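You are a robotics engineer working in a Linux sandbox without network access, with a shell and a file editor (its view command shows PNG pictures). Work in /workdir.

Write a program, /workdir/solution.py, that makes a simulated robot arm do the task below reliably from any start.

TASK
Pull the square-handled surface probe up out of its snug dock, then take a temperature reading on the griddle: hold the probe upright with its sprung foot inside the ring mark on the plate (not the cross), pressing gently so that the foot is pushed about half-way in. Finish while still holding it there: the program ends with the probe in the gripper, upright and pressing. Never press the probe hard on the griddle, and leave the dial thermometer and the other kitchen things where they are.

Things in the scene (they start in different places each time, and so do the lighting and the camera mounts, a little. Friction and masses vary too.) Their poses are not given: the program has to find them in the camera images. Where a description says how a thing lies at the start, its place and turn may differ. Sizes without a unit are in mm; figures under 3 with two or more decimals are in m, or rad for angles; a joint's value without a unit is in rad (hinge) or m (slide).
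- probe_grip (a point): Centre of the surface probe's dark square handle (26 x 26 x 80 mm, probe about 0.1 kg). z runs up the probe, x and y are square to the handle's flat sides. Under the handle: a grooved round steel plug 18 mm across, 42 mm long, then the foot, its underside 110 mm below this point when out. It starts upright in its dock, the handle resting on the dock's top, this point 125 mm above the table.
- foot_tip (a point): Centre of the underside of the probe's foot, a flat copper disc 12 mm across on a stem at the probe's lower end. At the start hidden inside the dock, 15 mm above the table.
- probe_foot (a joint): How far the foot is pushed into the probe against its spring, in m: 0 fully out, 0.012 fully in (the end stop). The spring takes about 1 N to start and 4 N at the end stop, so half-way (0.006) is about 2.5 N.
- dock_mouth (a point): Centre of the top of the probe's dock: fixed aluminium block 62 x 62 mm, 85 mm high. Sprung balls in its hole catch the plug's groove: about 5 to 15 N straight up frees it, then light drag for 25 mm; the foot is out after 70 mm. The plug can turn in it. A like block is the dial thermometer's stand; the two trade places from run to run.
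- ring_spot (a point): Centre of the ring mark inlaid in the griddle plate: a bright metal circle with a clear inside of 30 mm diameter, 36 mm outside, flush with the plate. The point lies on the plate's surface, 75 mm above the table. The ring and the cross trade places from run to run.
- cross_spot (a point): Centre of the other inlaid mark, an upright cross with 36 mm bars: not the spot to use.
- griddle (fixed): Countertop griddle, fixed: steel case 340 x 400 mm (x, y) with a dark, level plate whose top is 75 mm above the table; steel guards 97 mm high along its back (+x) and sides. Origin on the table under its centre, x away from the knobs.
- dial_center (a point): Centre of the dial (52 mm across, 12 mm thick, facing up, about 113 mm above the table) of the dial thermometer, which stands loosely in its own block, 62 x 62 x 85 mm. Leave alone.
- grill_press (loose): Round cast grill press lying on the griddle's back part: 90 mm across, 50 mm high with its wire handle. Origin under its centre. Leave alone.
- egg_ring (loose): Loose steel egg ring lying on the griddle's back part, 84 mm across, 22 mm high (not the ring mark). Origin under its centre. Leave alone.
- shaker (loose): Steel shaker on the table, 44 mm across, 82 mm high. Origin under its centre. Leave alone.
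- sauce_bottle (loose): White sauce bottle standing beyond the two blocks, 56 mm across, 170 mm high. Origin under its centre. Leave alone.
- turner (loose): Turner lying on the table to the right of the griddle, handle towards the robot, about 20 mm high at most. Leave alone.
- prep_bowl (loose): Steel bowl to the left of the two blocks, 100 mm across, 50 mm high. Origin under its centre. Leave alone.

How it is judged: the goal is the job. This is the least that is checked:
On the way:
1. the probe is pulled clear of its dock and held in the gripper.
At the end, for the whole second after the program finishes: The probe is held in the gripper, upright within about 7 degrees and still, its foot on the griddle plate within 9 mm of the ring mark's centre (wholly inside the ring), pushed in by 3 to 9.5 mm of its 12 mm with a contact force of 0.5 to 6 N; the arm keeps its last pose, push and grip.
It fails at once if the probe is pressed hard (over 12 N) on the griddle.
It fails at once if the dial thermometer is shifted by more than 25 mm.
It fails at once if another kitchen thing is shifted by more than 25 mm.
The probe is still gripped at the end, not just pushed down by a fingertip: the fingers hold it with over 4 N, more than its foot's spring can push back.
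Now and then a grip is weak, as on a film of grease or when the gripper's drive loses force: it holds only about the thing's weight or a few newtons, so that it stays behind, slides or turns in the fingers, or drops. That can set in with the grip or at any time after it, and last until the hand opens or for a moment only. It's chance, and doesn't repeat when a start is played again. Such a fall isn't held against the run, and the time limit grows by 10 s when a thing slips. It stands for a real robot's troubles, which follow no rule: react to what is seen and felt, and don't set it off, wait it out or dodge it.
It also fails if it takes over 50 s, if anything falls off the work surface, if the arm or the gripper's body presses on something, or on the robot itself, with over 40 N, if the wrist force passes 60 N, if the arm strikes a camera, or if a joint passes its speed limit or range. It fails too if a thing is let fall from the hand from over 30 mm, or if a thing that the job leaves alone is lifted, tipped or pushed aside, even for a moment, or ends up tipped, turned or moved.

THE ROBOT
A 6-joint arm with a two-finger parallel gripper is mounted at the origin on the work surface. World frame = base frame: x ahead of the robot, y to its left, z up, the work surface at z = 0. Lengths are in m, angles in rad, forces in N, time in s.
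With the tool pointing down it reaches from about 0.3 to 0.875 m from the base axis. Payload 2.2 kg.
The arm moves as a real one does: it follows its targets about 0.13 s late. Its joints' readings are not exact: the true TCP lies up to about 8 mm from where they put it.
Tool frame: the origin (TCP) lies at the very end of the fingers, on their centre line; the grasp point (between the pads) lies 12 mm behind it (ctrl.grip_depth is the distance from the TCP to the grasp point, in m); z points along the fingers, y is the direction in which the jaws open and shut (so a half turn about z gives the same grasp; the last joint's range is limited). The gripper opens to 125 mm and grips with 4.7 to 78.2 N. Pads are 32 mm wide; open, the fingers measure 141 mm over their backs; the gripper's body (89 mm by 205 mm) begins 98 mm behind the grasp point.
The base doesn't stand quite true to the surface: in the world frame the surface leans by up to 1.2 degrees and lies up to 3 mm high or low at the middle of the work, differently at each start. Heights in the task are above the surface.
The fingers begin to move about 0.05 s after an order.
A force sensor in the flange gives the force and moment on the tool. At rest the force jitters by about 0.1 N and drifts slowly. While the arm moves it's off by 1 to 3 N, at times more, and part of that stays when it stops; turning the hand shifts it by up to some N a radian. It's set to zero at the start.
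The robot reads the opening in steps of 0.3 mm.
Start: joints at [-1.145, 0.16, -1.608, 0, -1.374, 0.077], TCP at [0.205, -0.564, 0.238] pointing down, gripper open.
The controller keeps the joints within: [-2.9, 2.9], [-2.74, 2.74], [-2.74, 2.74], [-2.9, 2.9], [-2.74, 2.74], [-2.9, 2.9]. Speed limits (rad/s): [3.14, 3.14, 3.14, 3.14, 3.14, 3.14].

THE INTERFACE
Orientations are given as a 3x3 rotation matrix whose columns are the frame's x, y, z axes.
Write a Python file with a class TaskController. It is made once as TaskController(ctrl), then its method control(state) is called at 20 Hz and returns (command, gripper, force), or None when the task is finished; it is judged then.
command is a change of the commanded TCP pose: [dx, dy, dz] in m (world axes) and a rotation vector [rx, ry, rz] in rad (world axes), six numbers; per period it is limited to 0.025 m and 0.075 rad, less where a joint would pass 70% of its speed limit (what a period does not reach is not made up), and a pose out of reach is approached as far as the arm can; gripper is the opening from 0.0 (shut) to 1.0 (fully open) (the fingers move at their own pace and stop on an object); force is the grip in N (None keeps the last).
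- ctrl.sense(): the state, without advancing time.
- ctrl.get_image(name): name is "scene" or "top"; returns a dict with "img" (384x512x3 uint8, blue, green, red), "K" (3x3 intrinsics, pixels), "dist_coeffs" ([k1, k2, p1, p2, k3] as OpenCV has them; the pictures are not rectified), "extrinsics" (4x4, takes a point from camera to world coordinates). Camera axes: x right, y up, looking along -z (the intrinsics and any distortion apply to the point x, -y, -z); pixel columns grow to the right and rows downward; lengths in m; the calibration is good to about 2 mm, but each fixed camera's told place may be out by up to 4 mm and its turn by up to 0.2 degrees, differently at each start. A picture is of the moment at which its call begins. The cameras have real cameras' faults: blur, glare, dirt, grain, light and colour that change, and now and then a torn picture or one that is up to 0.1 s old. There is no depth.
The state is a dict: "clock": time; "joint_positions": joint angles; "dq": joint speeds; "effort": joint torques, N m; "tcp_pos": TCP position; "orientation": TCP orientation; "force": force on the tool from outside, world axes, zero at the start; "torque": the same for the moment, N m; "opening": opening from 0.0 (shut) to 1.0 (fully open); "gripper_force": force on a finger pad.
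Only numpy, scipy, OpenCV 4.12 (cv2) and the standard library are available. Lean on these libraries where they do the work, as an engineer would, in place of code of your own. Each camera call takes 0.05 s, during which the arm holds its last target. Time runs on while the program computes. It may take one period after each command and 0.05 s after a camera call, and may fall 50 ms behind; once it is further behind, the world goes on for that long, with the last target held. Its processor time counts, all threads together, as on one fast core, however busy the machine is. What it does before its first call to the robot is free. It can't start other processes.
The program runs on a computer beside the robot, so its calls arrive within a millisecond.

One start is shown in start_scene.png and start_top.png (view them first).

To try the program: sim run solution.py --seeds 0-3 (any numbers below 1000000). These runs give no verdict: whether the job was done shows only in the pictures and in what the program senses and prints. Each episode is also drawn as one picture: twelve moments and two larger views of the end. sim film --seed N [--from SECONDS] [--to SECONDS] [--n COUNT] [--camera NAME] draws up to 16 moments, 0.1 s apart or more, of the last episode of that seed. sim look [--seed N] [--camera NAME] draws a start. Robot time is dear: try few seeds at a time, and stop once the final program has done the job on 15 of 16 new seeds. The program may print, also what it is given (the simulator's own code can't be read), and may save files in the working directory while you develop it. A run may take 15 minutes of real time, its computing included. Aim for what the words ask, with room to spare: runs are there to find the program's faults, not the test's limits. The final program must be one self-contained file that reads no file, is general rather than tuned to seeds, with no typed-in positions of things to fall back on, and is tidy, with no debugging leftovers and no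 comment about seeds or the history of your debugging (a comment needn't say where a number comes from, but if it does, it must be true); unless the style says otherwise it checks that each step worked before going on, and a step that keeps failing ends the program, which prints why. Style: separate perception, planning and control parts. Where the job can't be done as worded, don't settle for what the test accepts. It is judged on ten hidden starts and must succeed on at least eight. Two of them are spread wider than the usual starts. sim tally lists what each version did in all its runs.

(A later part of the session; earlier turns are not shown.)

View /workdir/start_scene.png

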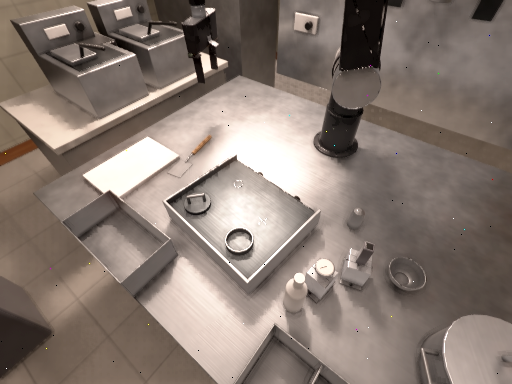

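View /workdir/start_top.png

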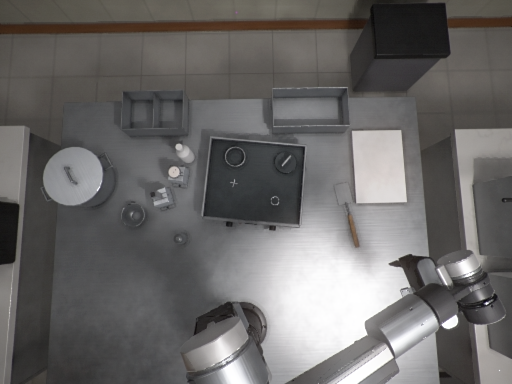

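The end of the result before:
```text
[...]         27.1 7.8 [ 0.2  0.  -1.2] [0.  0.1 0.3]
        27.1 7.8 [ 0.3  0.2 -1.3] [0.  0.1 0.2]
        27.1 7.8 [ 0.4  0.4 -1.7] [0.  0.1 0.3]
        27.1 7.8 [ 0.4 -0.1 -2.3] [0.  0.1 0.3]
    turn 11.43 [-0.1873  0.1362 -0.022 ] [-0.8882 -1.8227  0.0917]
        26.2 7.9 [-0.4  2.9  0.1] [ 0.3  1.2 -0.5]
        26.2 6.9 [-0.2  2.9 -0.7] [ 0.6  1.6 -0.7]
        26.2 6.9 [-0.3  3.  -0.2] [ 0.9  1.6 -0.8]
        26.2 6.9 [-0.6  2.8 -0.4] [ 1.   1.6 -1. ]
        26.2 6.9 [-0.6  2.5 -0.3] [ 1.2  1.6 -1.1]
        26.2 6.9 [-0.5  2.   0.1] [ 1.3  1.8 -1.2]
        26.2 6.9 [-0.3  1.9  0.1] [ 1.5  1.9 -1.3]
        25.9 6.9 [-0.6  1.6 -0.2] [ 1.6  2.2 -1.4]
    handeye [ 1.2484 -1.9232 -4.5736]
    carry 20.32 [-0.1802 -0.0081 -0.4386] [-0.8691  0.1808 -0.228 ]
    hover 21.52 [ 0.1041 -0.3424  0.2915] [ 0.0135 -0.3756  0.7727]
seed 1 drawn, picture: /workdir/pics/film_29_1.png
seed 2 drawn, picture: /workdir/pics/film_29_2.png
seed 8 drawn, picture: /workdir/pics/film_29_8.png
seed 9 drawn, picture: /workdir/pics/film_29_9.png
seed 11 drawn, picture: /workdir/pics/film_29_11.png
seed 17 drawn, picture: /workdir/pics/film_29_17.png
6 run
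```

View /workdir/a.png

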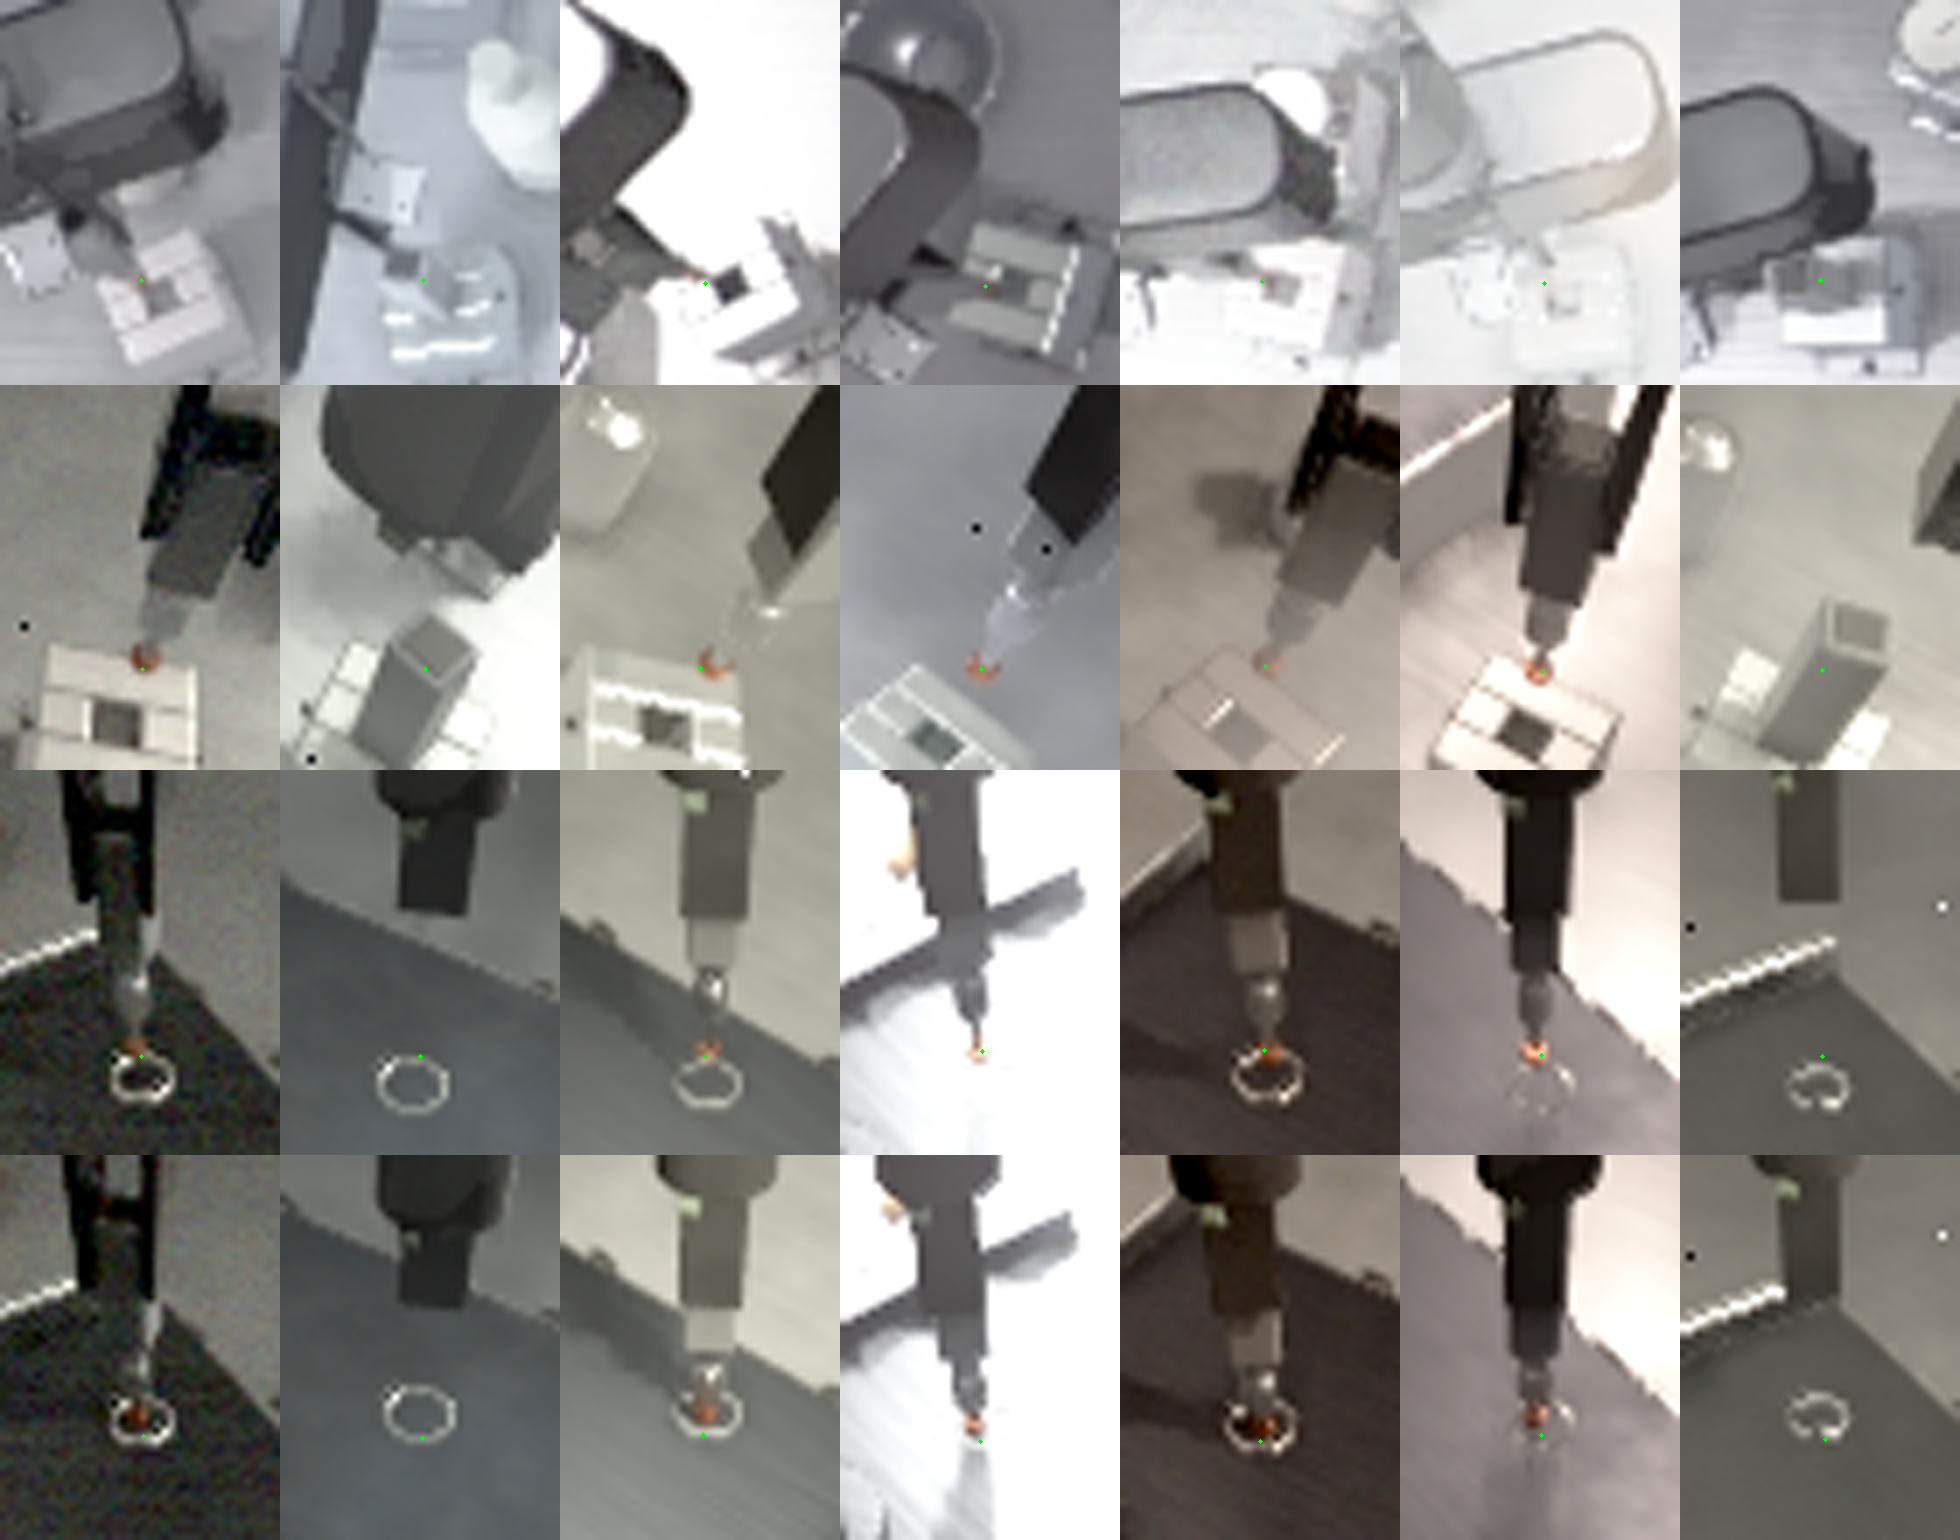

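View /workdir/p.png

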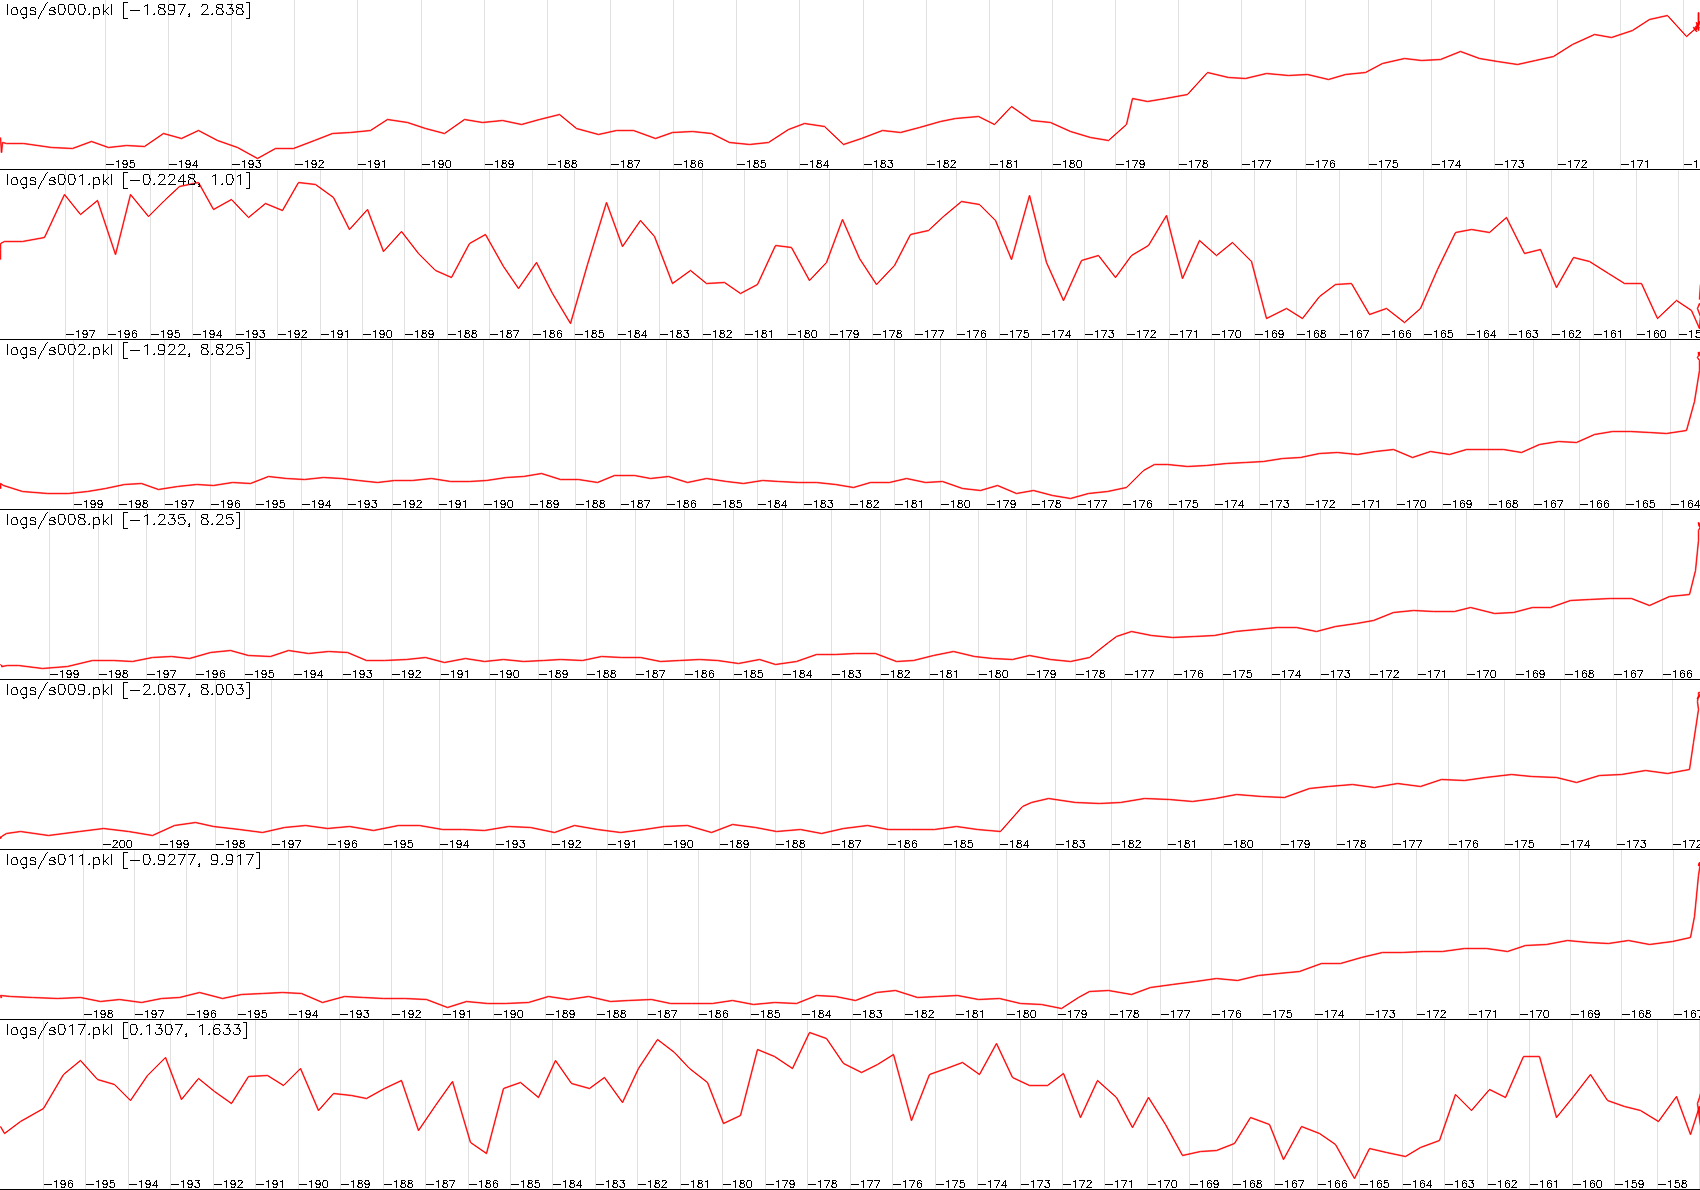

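```bash
cd /workdir; python3 - <<'E'
import pickle,numpy as np
np.set_printoptions(precision=2,suppress=True,linewidth=150)
for s in(1,17,2,9):
    L,I=pickle.load(open('logs/s%03d.pkl'%s,'rb')); L=[l for l in L if l['tag'] in('firm','pull')]
    print(s)
    for l in L[:38]: print('%.2f z%.1f o%.1f g%.1f'%(l['clock'],(l['tcp_pos'][2]-L[0]['tcp_pos'][2])*1e3,l['opening']*125,l['gripper_force']),l['force']-L[0]['force'])
E
```

```text
1
13.38 z0.0 o26.2 g6.8 [0. 0. 0.]
13.43 z-0.0 o26.2 g6.8 [ 0.03 -0.12  0.24]
13.48 z0.0 o26.2 g6.8 [ 0.07 -0.29  0.26]
13.53 z-0.0 o26.2 g6.8 [ 0.15 -0.12  0.55]
13.58 z-0.0 o26.2 g6.8 [-0.01 -0.22  0.52]
13.63 z0.0 o26.2 g6.9 [ 0.12 -0.33  0.38]
13.68 z-0.0 o26.2 g6.8 [ 0.43 -0.09 -0.32]
13.73 z0.2 o25.9 g6.8 [ 0.18  0.52 -1.32]
13.78 z1.0 o25.9 g6.9 [ 0.31  0.07 -1.91]
13.83 z2.3 o25.9 g6.8 [ 1.29  0.05 -2.32]
13.88 z3.9 o25.9 g6.8 [ 0.75 -0.22 -1.96]
13.93 z5.8 o25.9 g6.8 [-0.03  0.42 -2.1 ]
13.98 z7.6 o25.9 g6.8 [-0.    0.52 -1.09]
14.03 z9.3 o25.9 g6.8 [-0.03  0.09 -1.61]
14.08 z10.9 o25.9 g6.8 [ 0.35  0.22 -1.32]
14.13 z12.5 o25.9 g6.8 [-0.04  0.22 -1.66]
14.18 z14.0 o25.9 g6.9 [ 1.16 -0.08 -1.09]
14.23 z15.6 o25.9 g6.8 [ 0.14  0.27 -1.02]
14.28 z17.1 o25.9 g6.8 [-0.74  0.23 -1.38]
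14.33 z18.6 o25.9 g6.8 [-0.54 -0.18 -1.35]
14.38 z20.1 o25.9 g6.9 [-0.78 -0.08 -1.61]
14.43 z21.6 o25.9 g6.8 [-0.31  0.41 -2.3 ]
14.48 z23.2 o25.9 g6.8 [-0.67  0.44 -2.4 ]
14.53 z24.8 o25.9 g6.8 [-0.05  0.53 -2.04]
14.58 z26.3 o25.9 g6.8 [ 0.18  0.72 -1.85]
14.63 z27.8 o25.9 g6.8 [ 0.66  0.59 -1.74]
14.68 z29.6 o25.9 g6.8 [ 1.01  0.34 -2.31]
14.73 z32.4 o25.9 g6.8 [ 0.44 -0.23 -2.31]
14.78 z36.6 o25.9 g6.8 [ 1.19 -0.69 -2.36]
14.83 z41.8 o18.9 g0.0 [ 0.85  0.55 -1.07]
14.88 z47.0 o6.7 g0.0 [1.09 0.13 0.07]
14.93 z51.7 o2.3 g0.0 [ 0.26 -0.08 -0.63]
14.98 z56.1 o0.9 g0.0 [ 1.31 -0.94 -0.47]
15.03 z60.4 o0.6 g0.0 [ 0.96 -0.81 -1.16]
15.08 z64.6 o0.6 g0.0 [ 1.04 -0.71 -0.76]
15.13 z68.9 o0.6 g0.0 [ 0.6  -0.65 -0.68]
15.18 z73.4 o0.6 g0.0 [ 0.87 -0.15 -1.75]
15.23 z77.8 o0.6 g0.0 [ 0.38  0.38 -2.05]
17
13.32 z0.0 o25.9 g6.9 [0. 0. 0.]
13.38 z-0.0 o25.9 g6.9 [-0.09  0.03 -0.08]
13.43 z-0.1 o25.9 g6.9 [-0.2   0.14  0.11]
13.47 z-0.1 o25.9 g6.9 [-0.18  0.26  0.45]
13.53 z-0.1 o25.9 g6.9 [-0.07  0.44  0.68]
13.57 z-0.2 o25.9 g6.9 [-0.25  0.6   0.37]
13.62 z-0.2 o25.9 g6.9 [-0.33  0.55 -0.73]
13.68 z0.0 o25.9 g6.9 [ 0.1   0.78 -1.34]
13.72 z0.9 o25.9 g6.9 [ 0.14  1.67 -1.2 ]
13.78 z2.1 o25.9 g6.9 [-0.24  1.87 -2.08]
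13.82 z3.6 o25.9 g6.9 [-0.54  1.94 -2.31]
13.88 z5.4 o25.9 g6.9 [-0.69  1.25 -1.78]
13.93 z7.3 o25.9 g6.9 [-0.22  1.45 -1.31]
13.97 z9.1 o25.9 g6.9 [-0.24  2.   -1.83]
14.03 z10.7 o25.9 g6.9 [-0.12  1.97 -1.3 ]
14.07 z12.3 o25.9 g6.9 [-0.19  1.55 -2.11]
14.12 z13.8 o25.9 g6.9 [ 0.22  1.76 -1.81]
14.18 z15.4 o25.9 g6.9 [ 0.13  1.91 -1.49]
14.22 z16.9 o25.9 g6.9 [-0.56  1.94 -1.03]
14.28 z18.4 o25.9 g6.9 [-0.51  1.88 -1.1 ]
14.32 z20.0 o25.9 g6.9 [-0.4   1.68 -1.67]
14.38 z21.5 o25.9 g6.9 [-0.09  2.71 -1.22]
14.43 z23.0 o25.9 g6.9 [-0.69  2.44 -1.52]
14.47 z24.5 o25.9 g6.9 [ 0.37  2.4  -1.3 ]
14.53 z26.0 o25.9 g6.9 [ 0.29  1.88 -1.79]
14.57 z27.5 o25.9 g6.9 [ 0.03  1.52 -1.91]
14.62 z29.3 o25.9 g6.9 [ 0.68  2.27 -2.59]
14.68 z32.1 o25.9 g6.9 [-0.49  2.43 -1.76]
14.72 z36.5 o25.9 g6.9 [-0.74  3.75 -1.7 ]
14.78 z41.5 o25.9 g6.9 [-0.39  1.89 -2.44]
14.82 z46.4 o25.3 g6.2 [-0.28  2.05 -1.  ]
14.88 z51.1 o9.3 g0.0 [ 0.04  1.86 -0.89]
14.93 z55.7 o3.2 g0.0 [-0.51  2.02 -1.07]
14.97 z60.1 o1.2 g0.0 [-0.51  1.36 -0.96]
15.03 z64.4 o0.6 g0.0 [-0.29  1.5  -1.03]
15.07 z68.8 o0.6 g0.0 [ 1.08  1.45 -0.47]
15.12 z73.1 o0.6 g0.0 [ 0.82  2.42 -0.11]
15.18 z77.6 o0.6 g0.0 [ 0.14  2.29 -0.28]
2
13.38 z0.0 o26.2 g7.9 [0. 0. 0.]
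13.43 z-0.0 o25.9 g39.9 [ 0.01  0.02 -0.35]
13.48 z-0.0 o25.9 g39.9 [-0.06 -0.02 -0.14]
13.53 z-0.0 o25.9 g39.9 [-0.14  0.3  -0.3 ]
13.58 z-0.0 o25.9 g39.9 [-0.17  0.09 -0.12]
13.63 z0.0 o25.9 g39.9 [ 0.12  0.18 -0.01]
13.68 z-0.0 o25.9 g39.9 [-0.18  0.28 -0.2 ]
13.73 z0.0 o25.9 g39.9 [ 0.23  0.4  -1.79]
13.78 z0.5 o25.9 g39.9 [ 0.62  0.27 -2.8 ]
13.83 z2.0 o25.9 g39.9 [ 0.68 -0.21 -4.94]
13.88 z3.4 o25.9 g39.9 [ 1.71  0.78 -8.13]
13.93 z4.3 o25.9 g39.9 [  2.4    1.24 -11.42]
13.98 z6.0 o25.9 g39.9 [ 0.81  1.37 -7.12]
14.03 z8.8 o25.9 g39.9 [-1.1  -0.53 -4.65]
14.08 z11.0 o25.9 g39.9 [-1.    0.01 -4.49]
14.13 z12.7 o25.9 g39.9 [-0.38  0.46 -4.42]
14.18 z14.4 o25.9 g39.9 [ 0.41  0.04 -4.47]
14.23 z16.1 o25.9 g39.9 [-0.51  0.51 -5.16]
14.28 z17.5 o25.9 g39.9 [-0.51  0.44 -5.72]
14.33 z18.9 o25.9 g39.9 [ 0.04  1.02 -5.58]
14.38 z20.4 o25.9 g39.9 [-0.05  0.21 -5.4 ]
14.43 z21.9 o25.9 g39.9 [-0.44  0.05 -5.5 ]
14.48 z23.5 o25.9 g39.9 [-0.5  -0.17 -3.46]
14.53 z25.6 o25.9 g39.9 [-1.55 -0.85 -2.01]
14.58 z27.3 o25.9 g39.9 [-1.53  0.7  -2.1 ]
14.63 z28.4 o25.9 g39.9 [-0.65  0.46 -2.55]
14.68 z30.0 o25.9 g39.9 [ 0.03  0.24 -3.71]
14.73 z33.0 o25.9 g39.9 [-0.1   0.8  -3.51]
14.78 z37.4 o25.9 g39.9 [-1.46  0.45 -2.68]
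14.83 z42.4 o25.9 g39.9 [-0.38  0.61 -2.55]
14.88 z47.4 o25.9 g39.9 [ 0.5   0.93 -2.39]
14.93 z52.0 o25.9 g39.9 [-0.31  0.92 -2.98]
14.98 z56.3 o25.9 g39.9 [-0.92  0.74 -2.29]
15.03 z60.6 o25.9 g39.9 [-0.52  0.15 -2.36]
15.08 z64.9 o25.9 g39.9 [-0.61  1.05 -2.44]
15.13 z69.3 o25.9 g39.9 [-0.24  0.75 -1.9 ]
15.18 z73.7 o25.9 g39.9 [-0.53  1.24 -2.17]
15.23 z78.1 o25.9 g39.9 [ 0.8   0.49 -2.12]
9
13.37 z0.0 o26.5 g7.8 [0. 0. 0.]
13.42 z-0.1 o25.9 g39.4 [ 0.27 -0.2  -0.19]
13.47 z-0.0 o25.9 g39.4 [ 0.33 -0.11 -0.54]
13.52 z-0.0 o25.9 g39.4 [ 0.37 -0.2  -0.59]
13.57 z-0.0 o25.9 g39.4 [ 0.32 -0.04 -0.69]
13.62 z0.0 o25.9 g39.4 [ 0.29 -0.14 -0.93]
13.67 z0.1 o25.9 g39.4 [ 0.37  0.1  -0.93]
13.72 z0.5 o25.9 g39.4 [ 1.03  0.11 -1.11]
13.77 z1.5 o25.9 g39.4 [ 0.98  0.33 -1.82]
13.82 z2.4 o25.9 g39.4 [ 1.21  1.88 -4.89]
13.87 z3.4 o25.9 g39.3 [ 1.05  2.93 -7.46]
13.92 z4.5 o25.9 g39.4 [ 1.85  1.53 -9.71]
13.97 z6.3 o25.9 g39.4 [ 1.25  1.22 -4.99]
14.02 z9.2 o25.9 g39.4 [-1.04  1.53 -2.18]
14.07 z11.6 o25.9 g39.4 [-0.79  1.67 -2.52]
14.12 z13.2 o25.9 g39.4 [-0.4   1.68 -2.51]
14.17 z14.7 o25.9 g39.4 [ 0.16  0.89 -3.53]
14.22 z16.4 o25.9 g39.4 [ 0.76  1.2  -3.45]
14.27 z17.9 o25.9 g39.4 [ 0.37  1.5  -3.28]
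14.32 z19.3 o25.9 g39.4 [ 1.56  1.53 -3.82]
14.37 z20.8 o25.9 g39.4 [ 1.59  1.05 -3.75]
14.42 z22.3 o25.9 g39.4 [ 1.91  0.84 -3.52]
14.47 z24.0 o25.9 g39.4 [ 1.03  0.52 -1.25]
14.52 z26.1 o25.9 g39.4 [ 0.92  3.04 -1.1 ]
14.57 z27.6 o25.9 g39.4 [ 1.22  1.8  -0.52]
14.62 z28.7 o25.9 g39.4 [ 1.65  0.44 -1.36]
14.67 z30.1 o25.9 g39.4 [ 1.08  0.52 -1.74]
14.72 z32.9 o25.9 g39.4 [ 0.56  1.96 -1.82]
14.77 z37.3 o25.9 g39.4 [ 0.99  1.16 -1.22]
14.82 z42.3 o25.9 g39.4 [0.9  0.4  0.08]
14.87 z47.1 o25.9 g39.4 [1.59 1.2  0.17]
14.92 z51.7 o25.9 g39.4 [ 1.93  1.27 -0.78]
14.97 z56.2 o25.9 g39.4 [ 1.69  1.56 -0.69]
15.02 z60.6 o25.9 g39.4 [ 1.73  1.84 -0.55]
15.07 z64.9 o25.9 g39.4 [ 0.8   2.62 -1.75]
15.12 z69.3 o25.9 g39.4 [ 0.72  1.52 -0.81]
15.17 z73.8 o25.9 g39.4 [ 2.21  0.4  -0.69]
15.22 z78.2 o25.9 g39.4 [ 0.74  0.71 -0.28]
```

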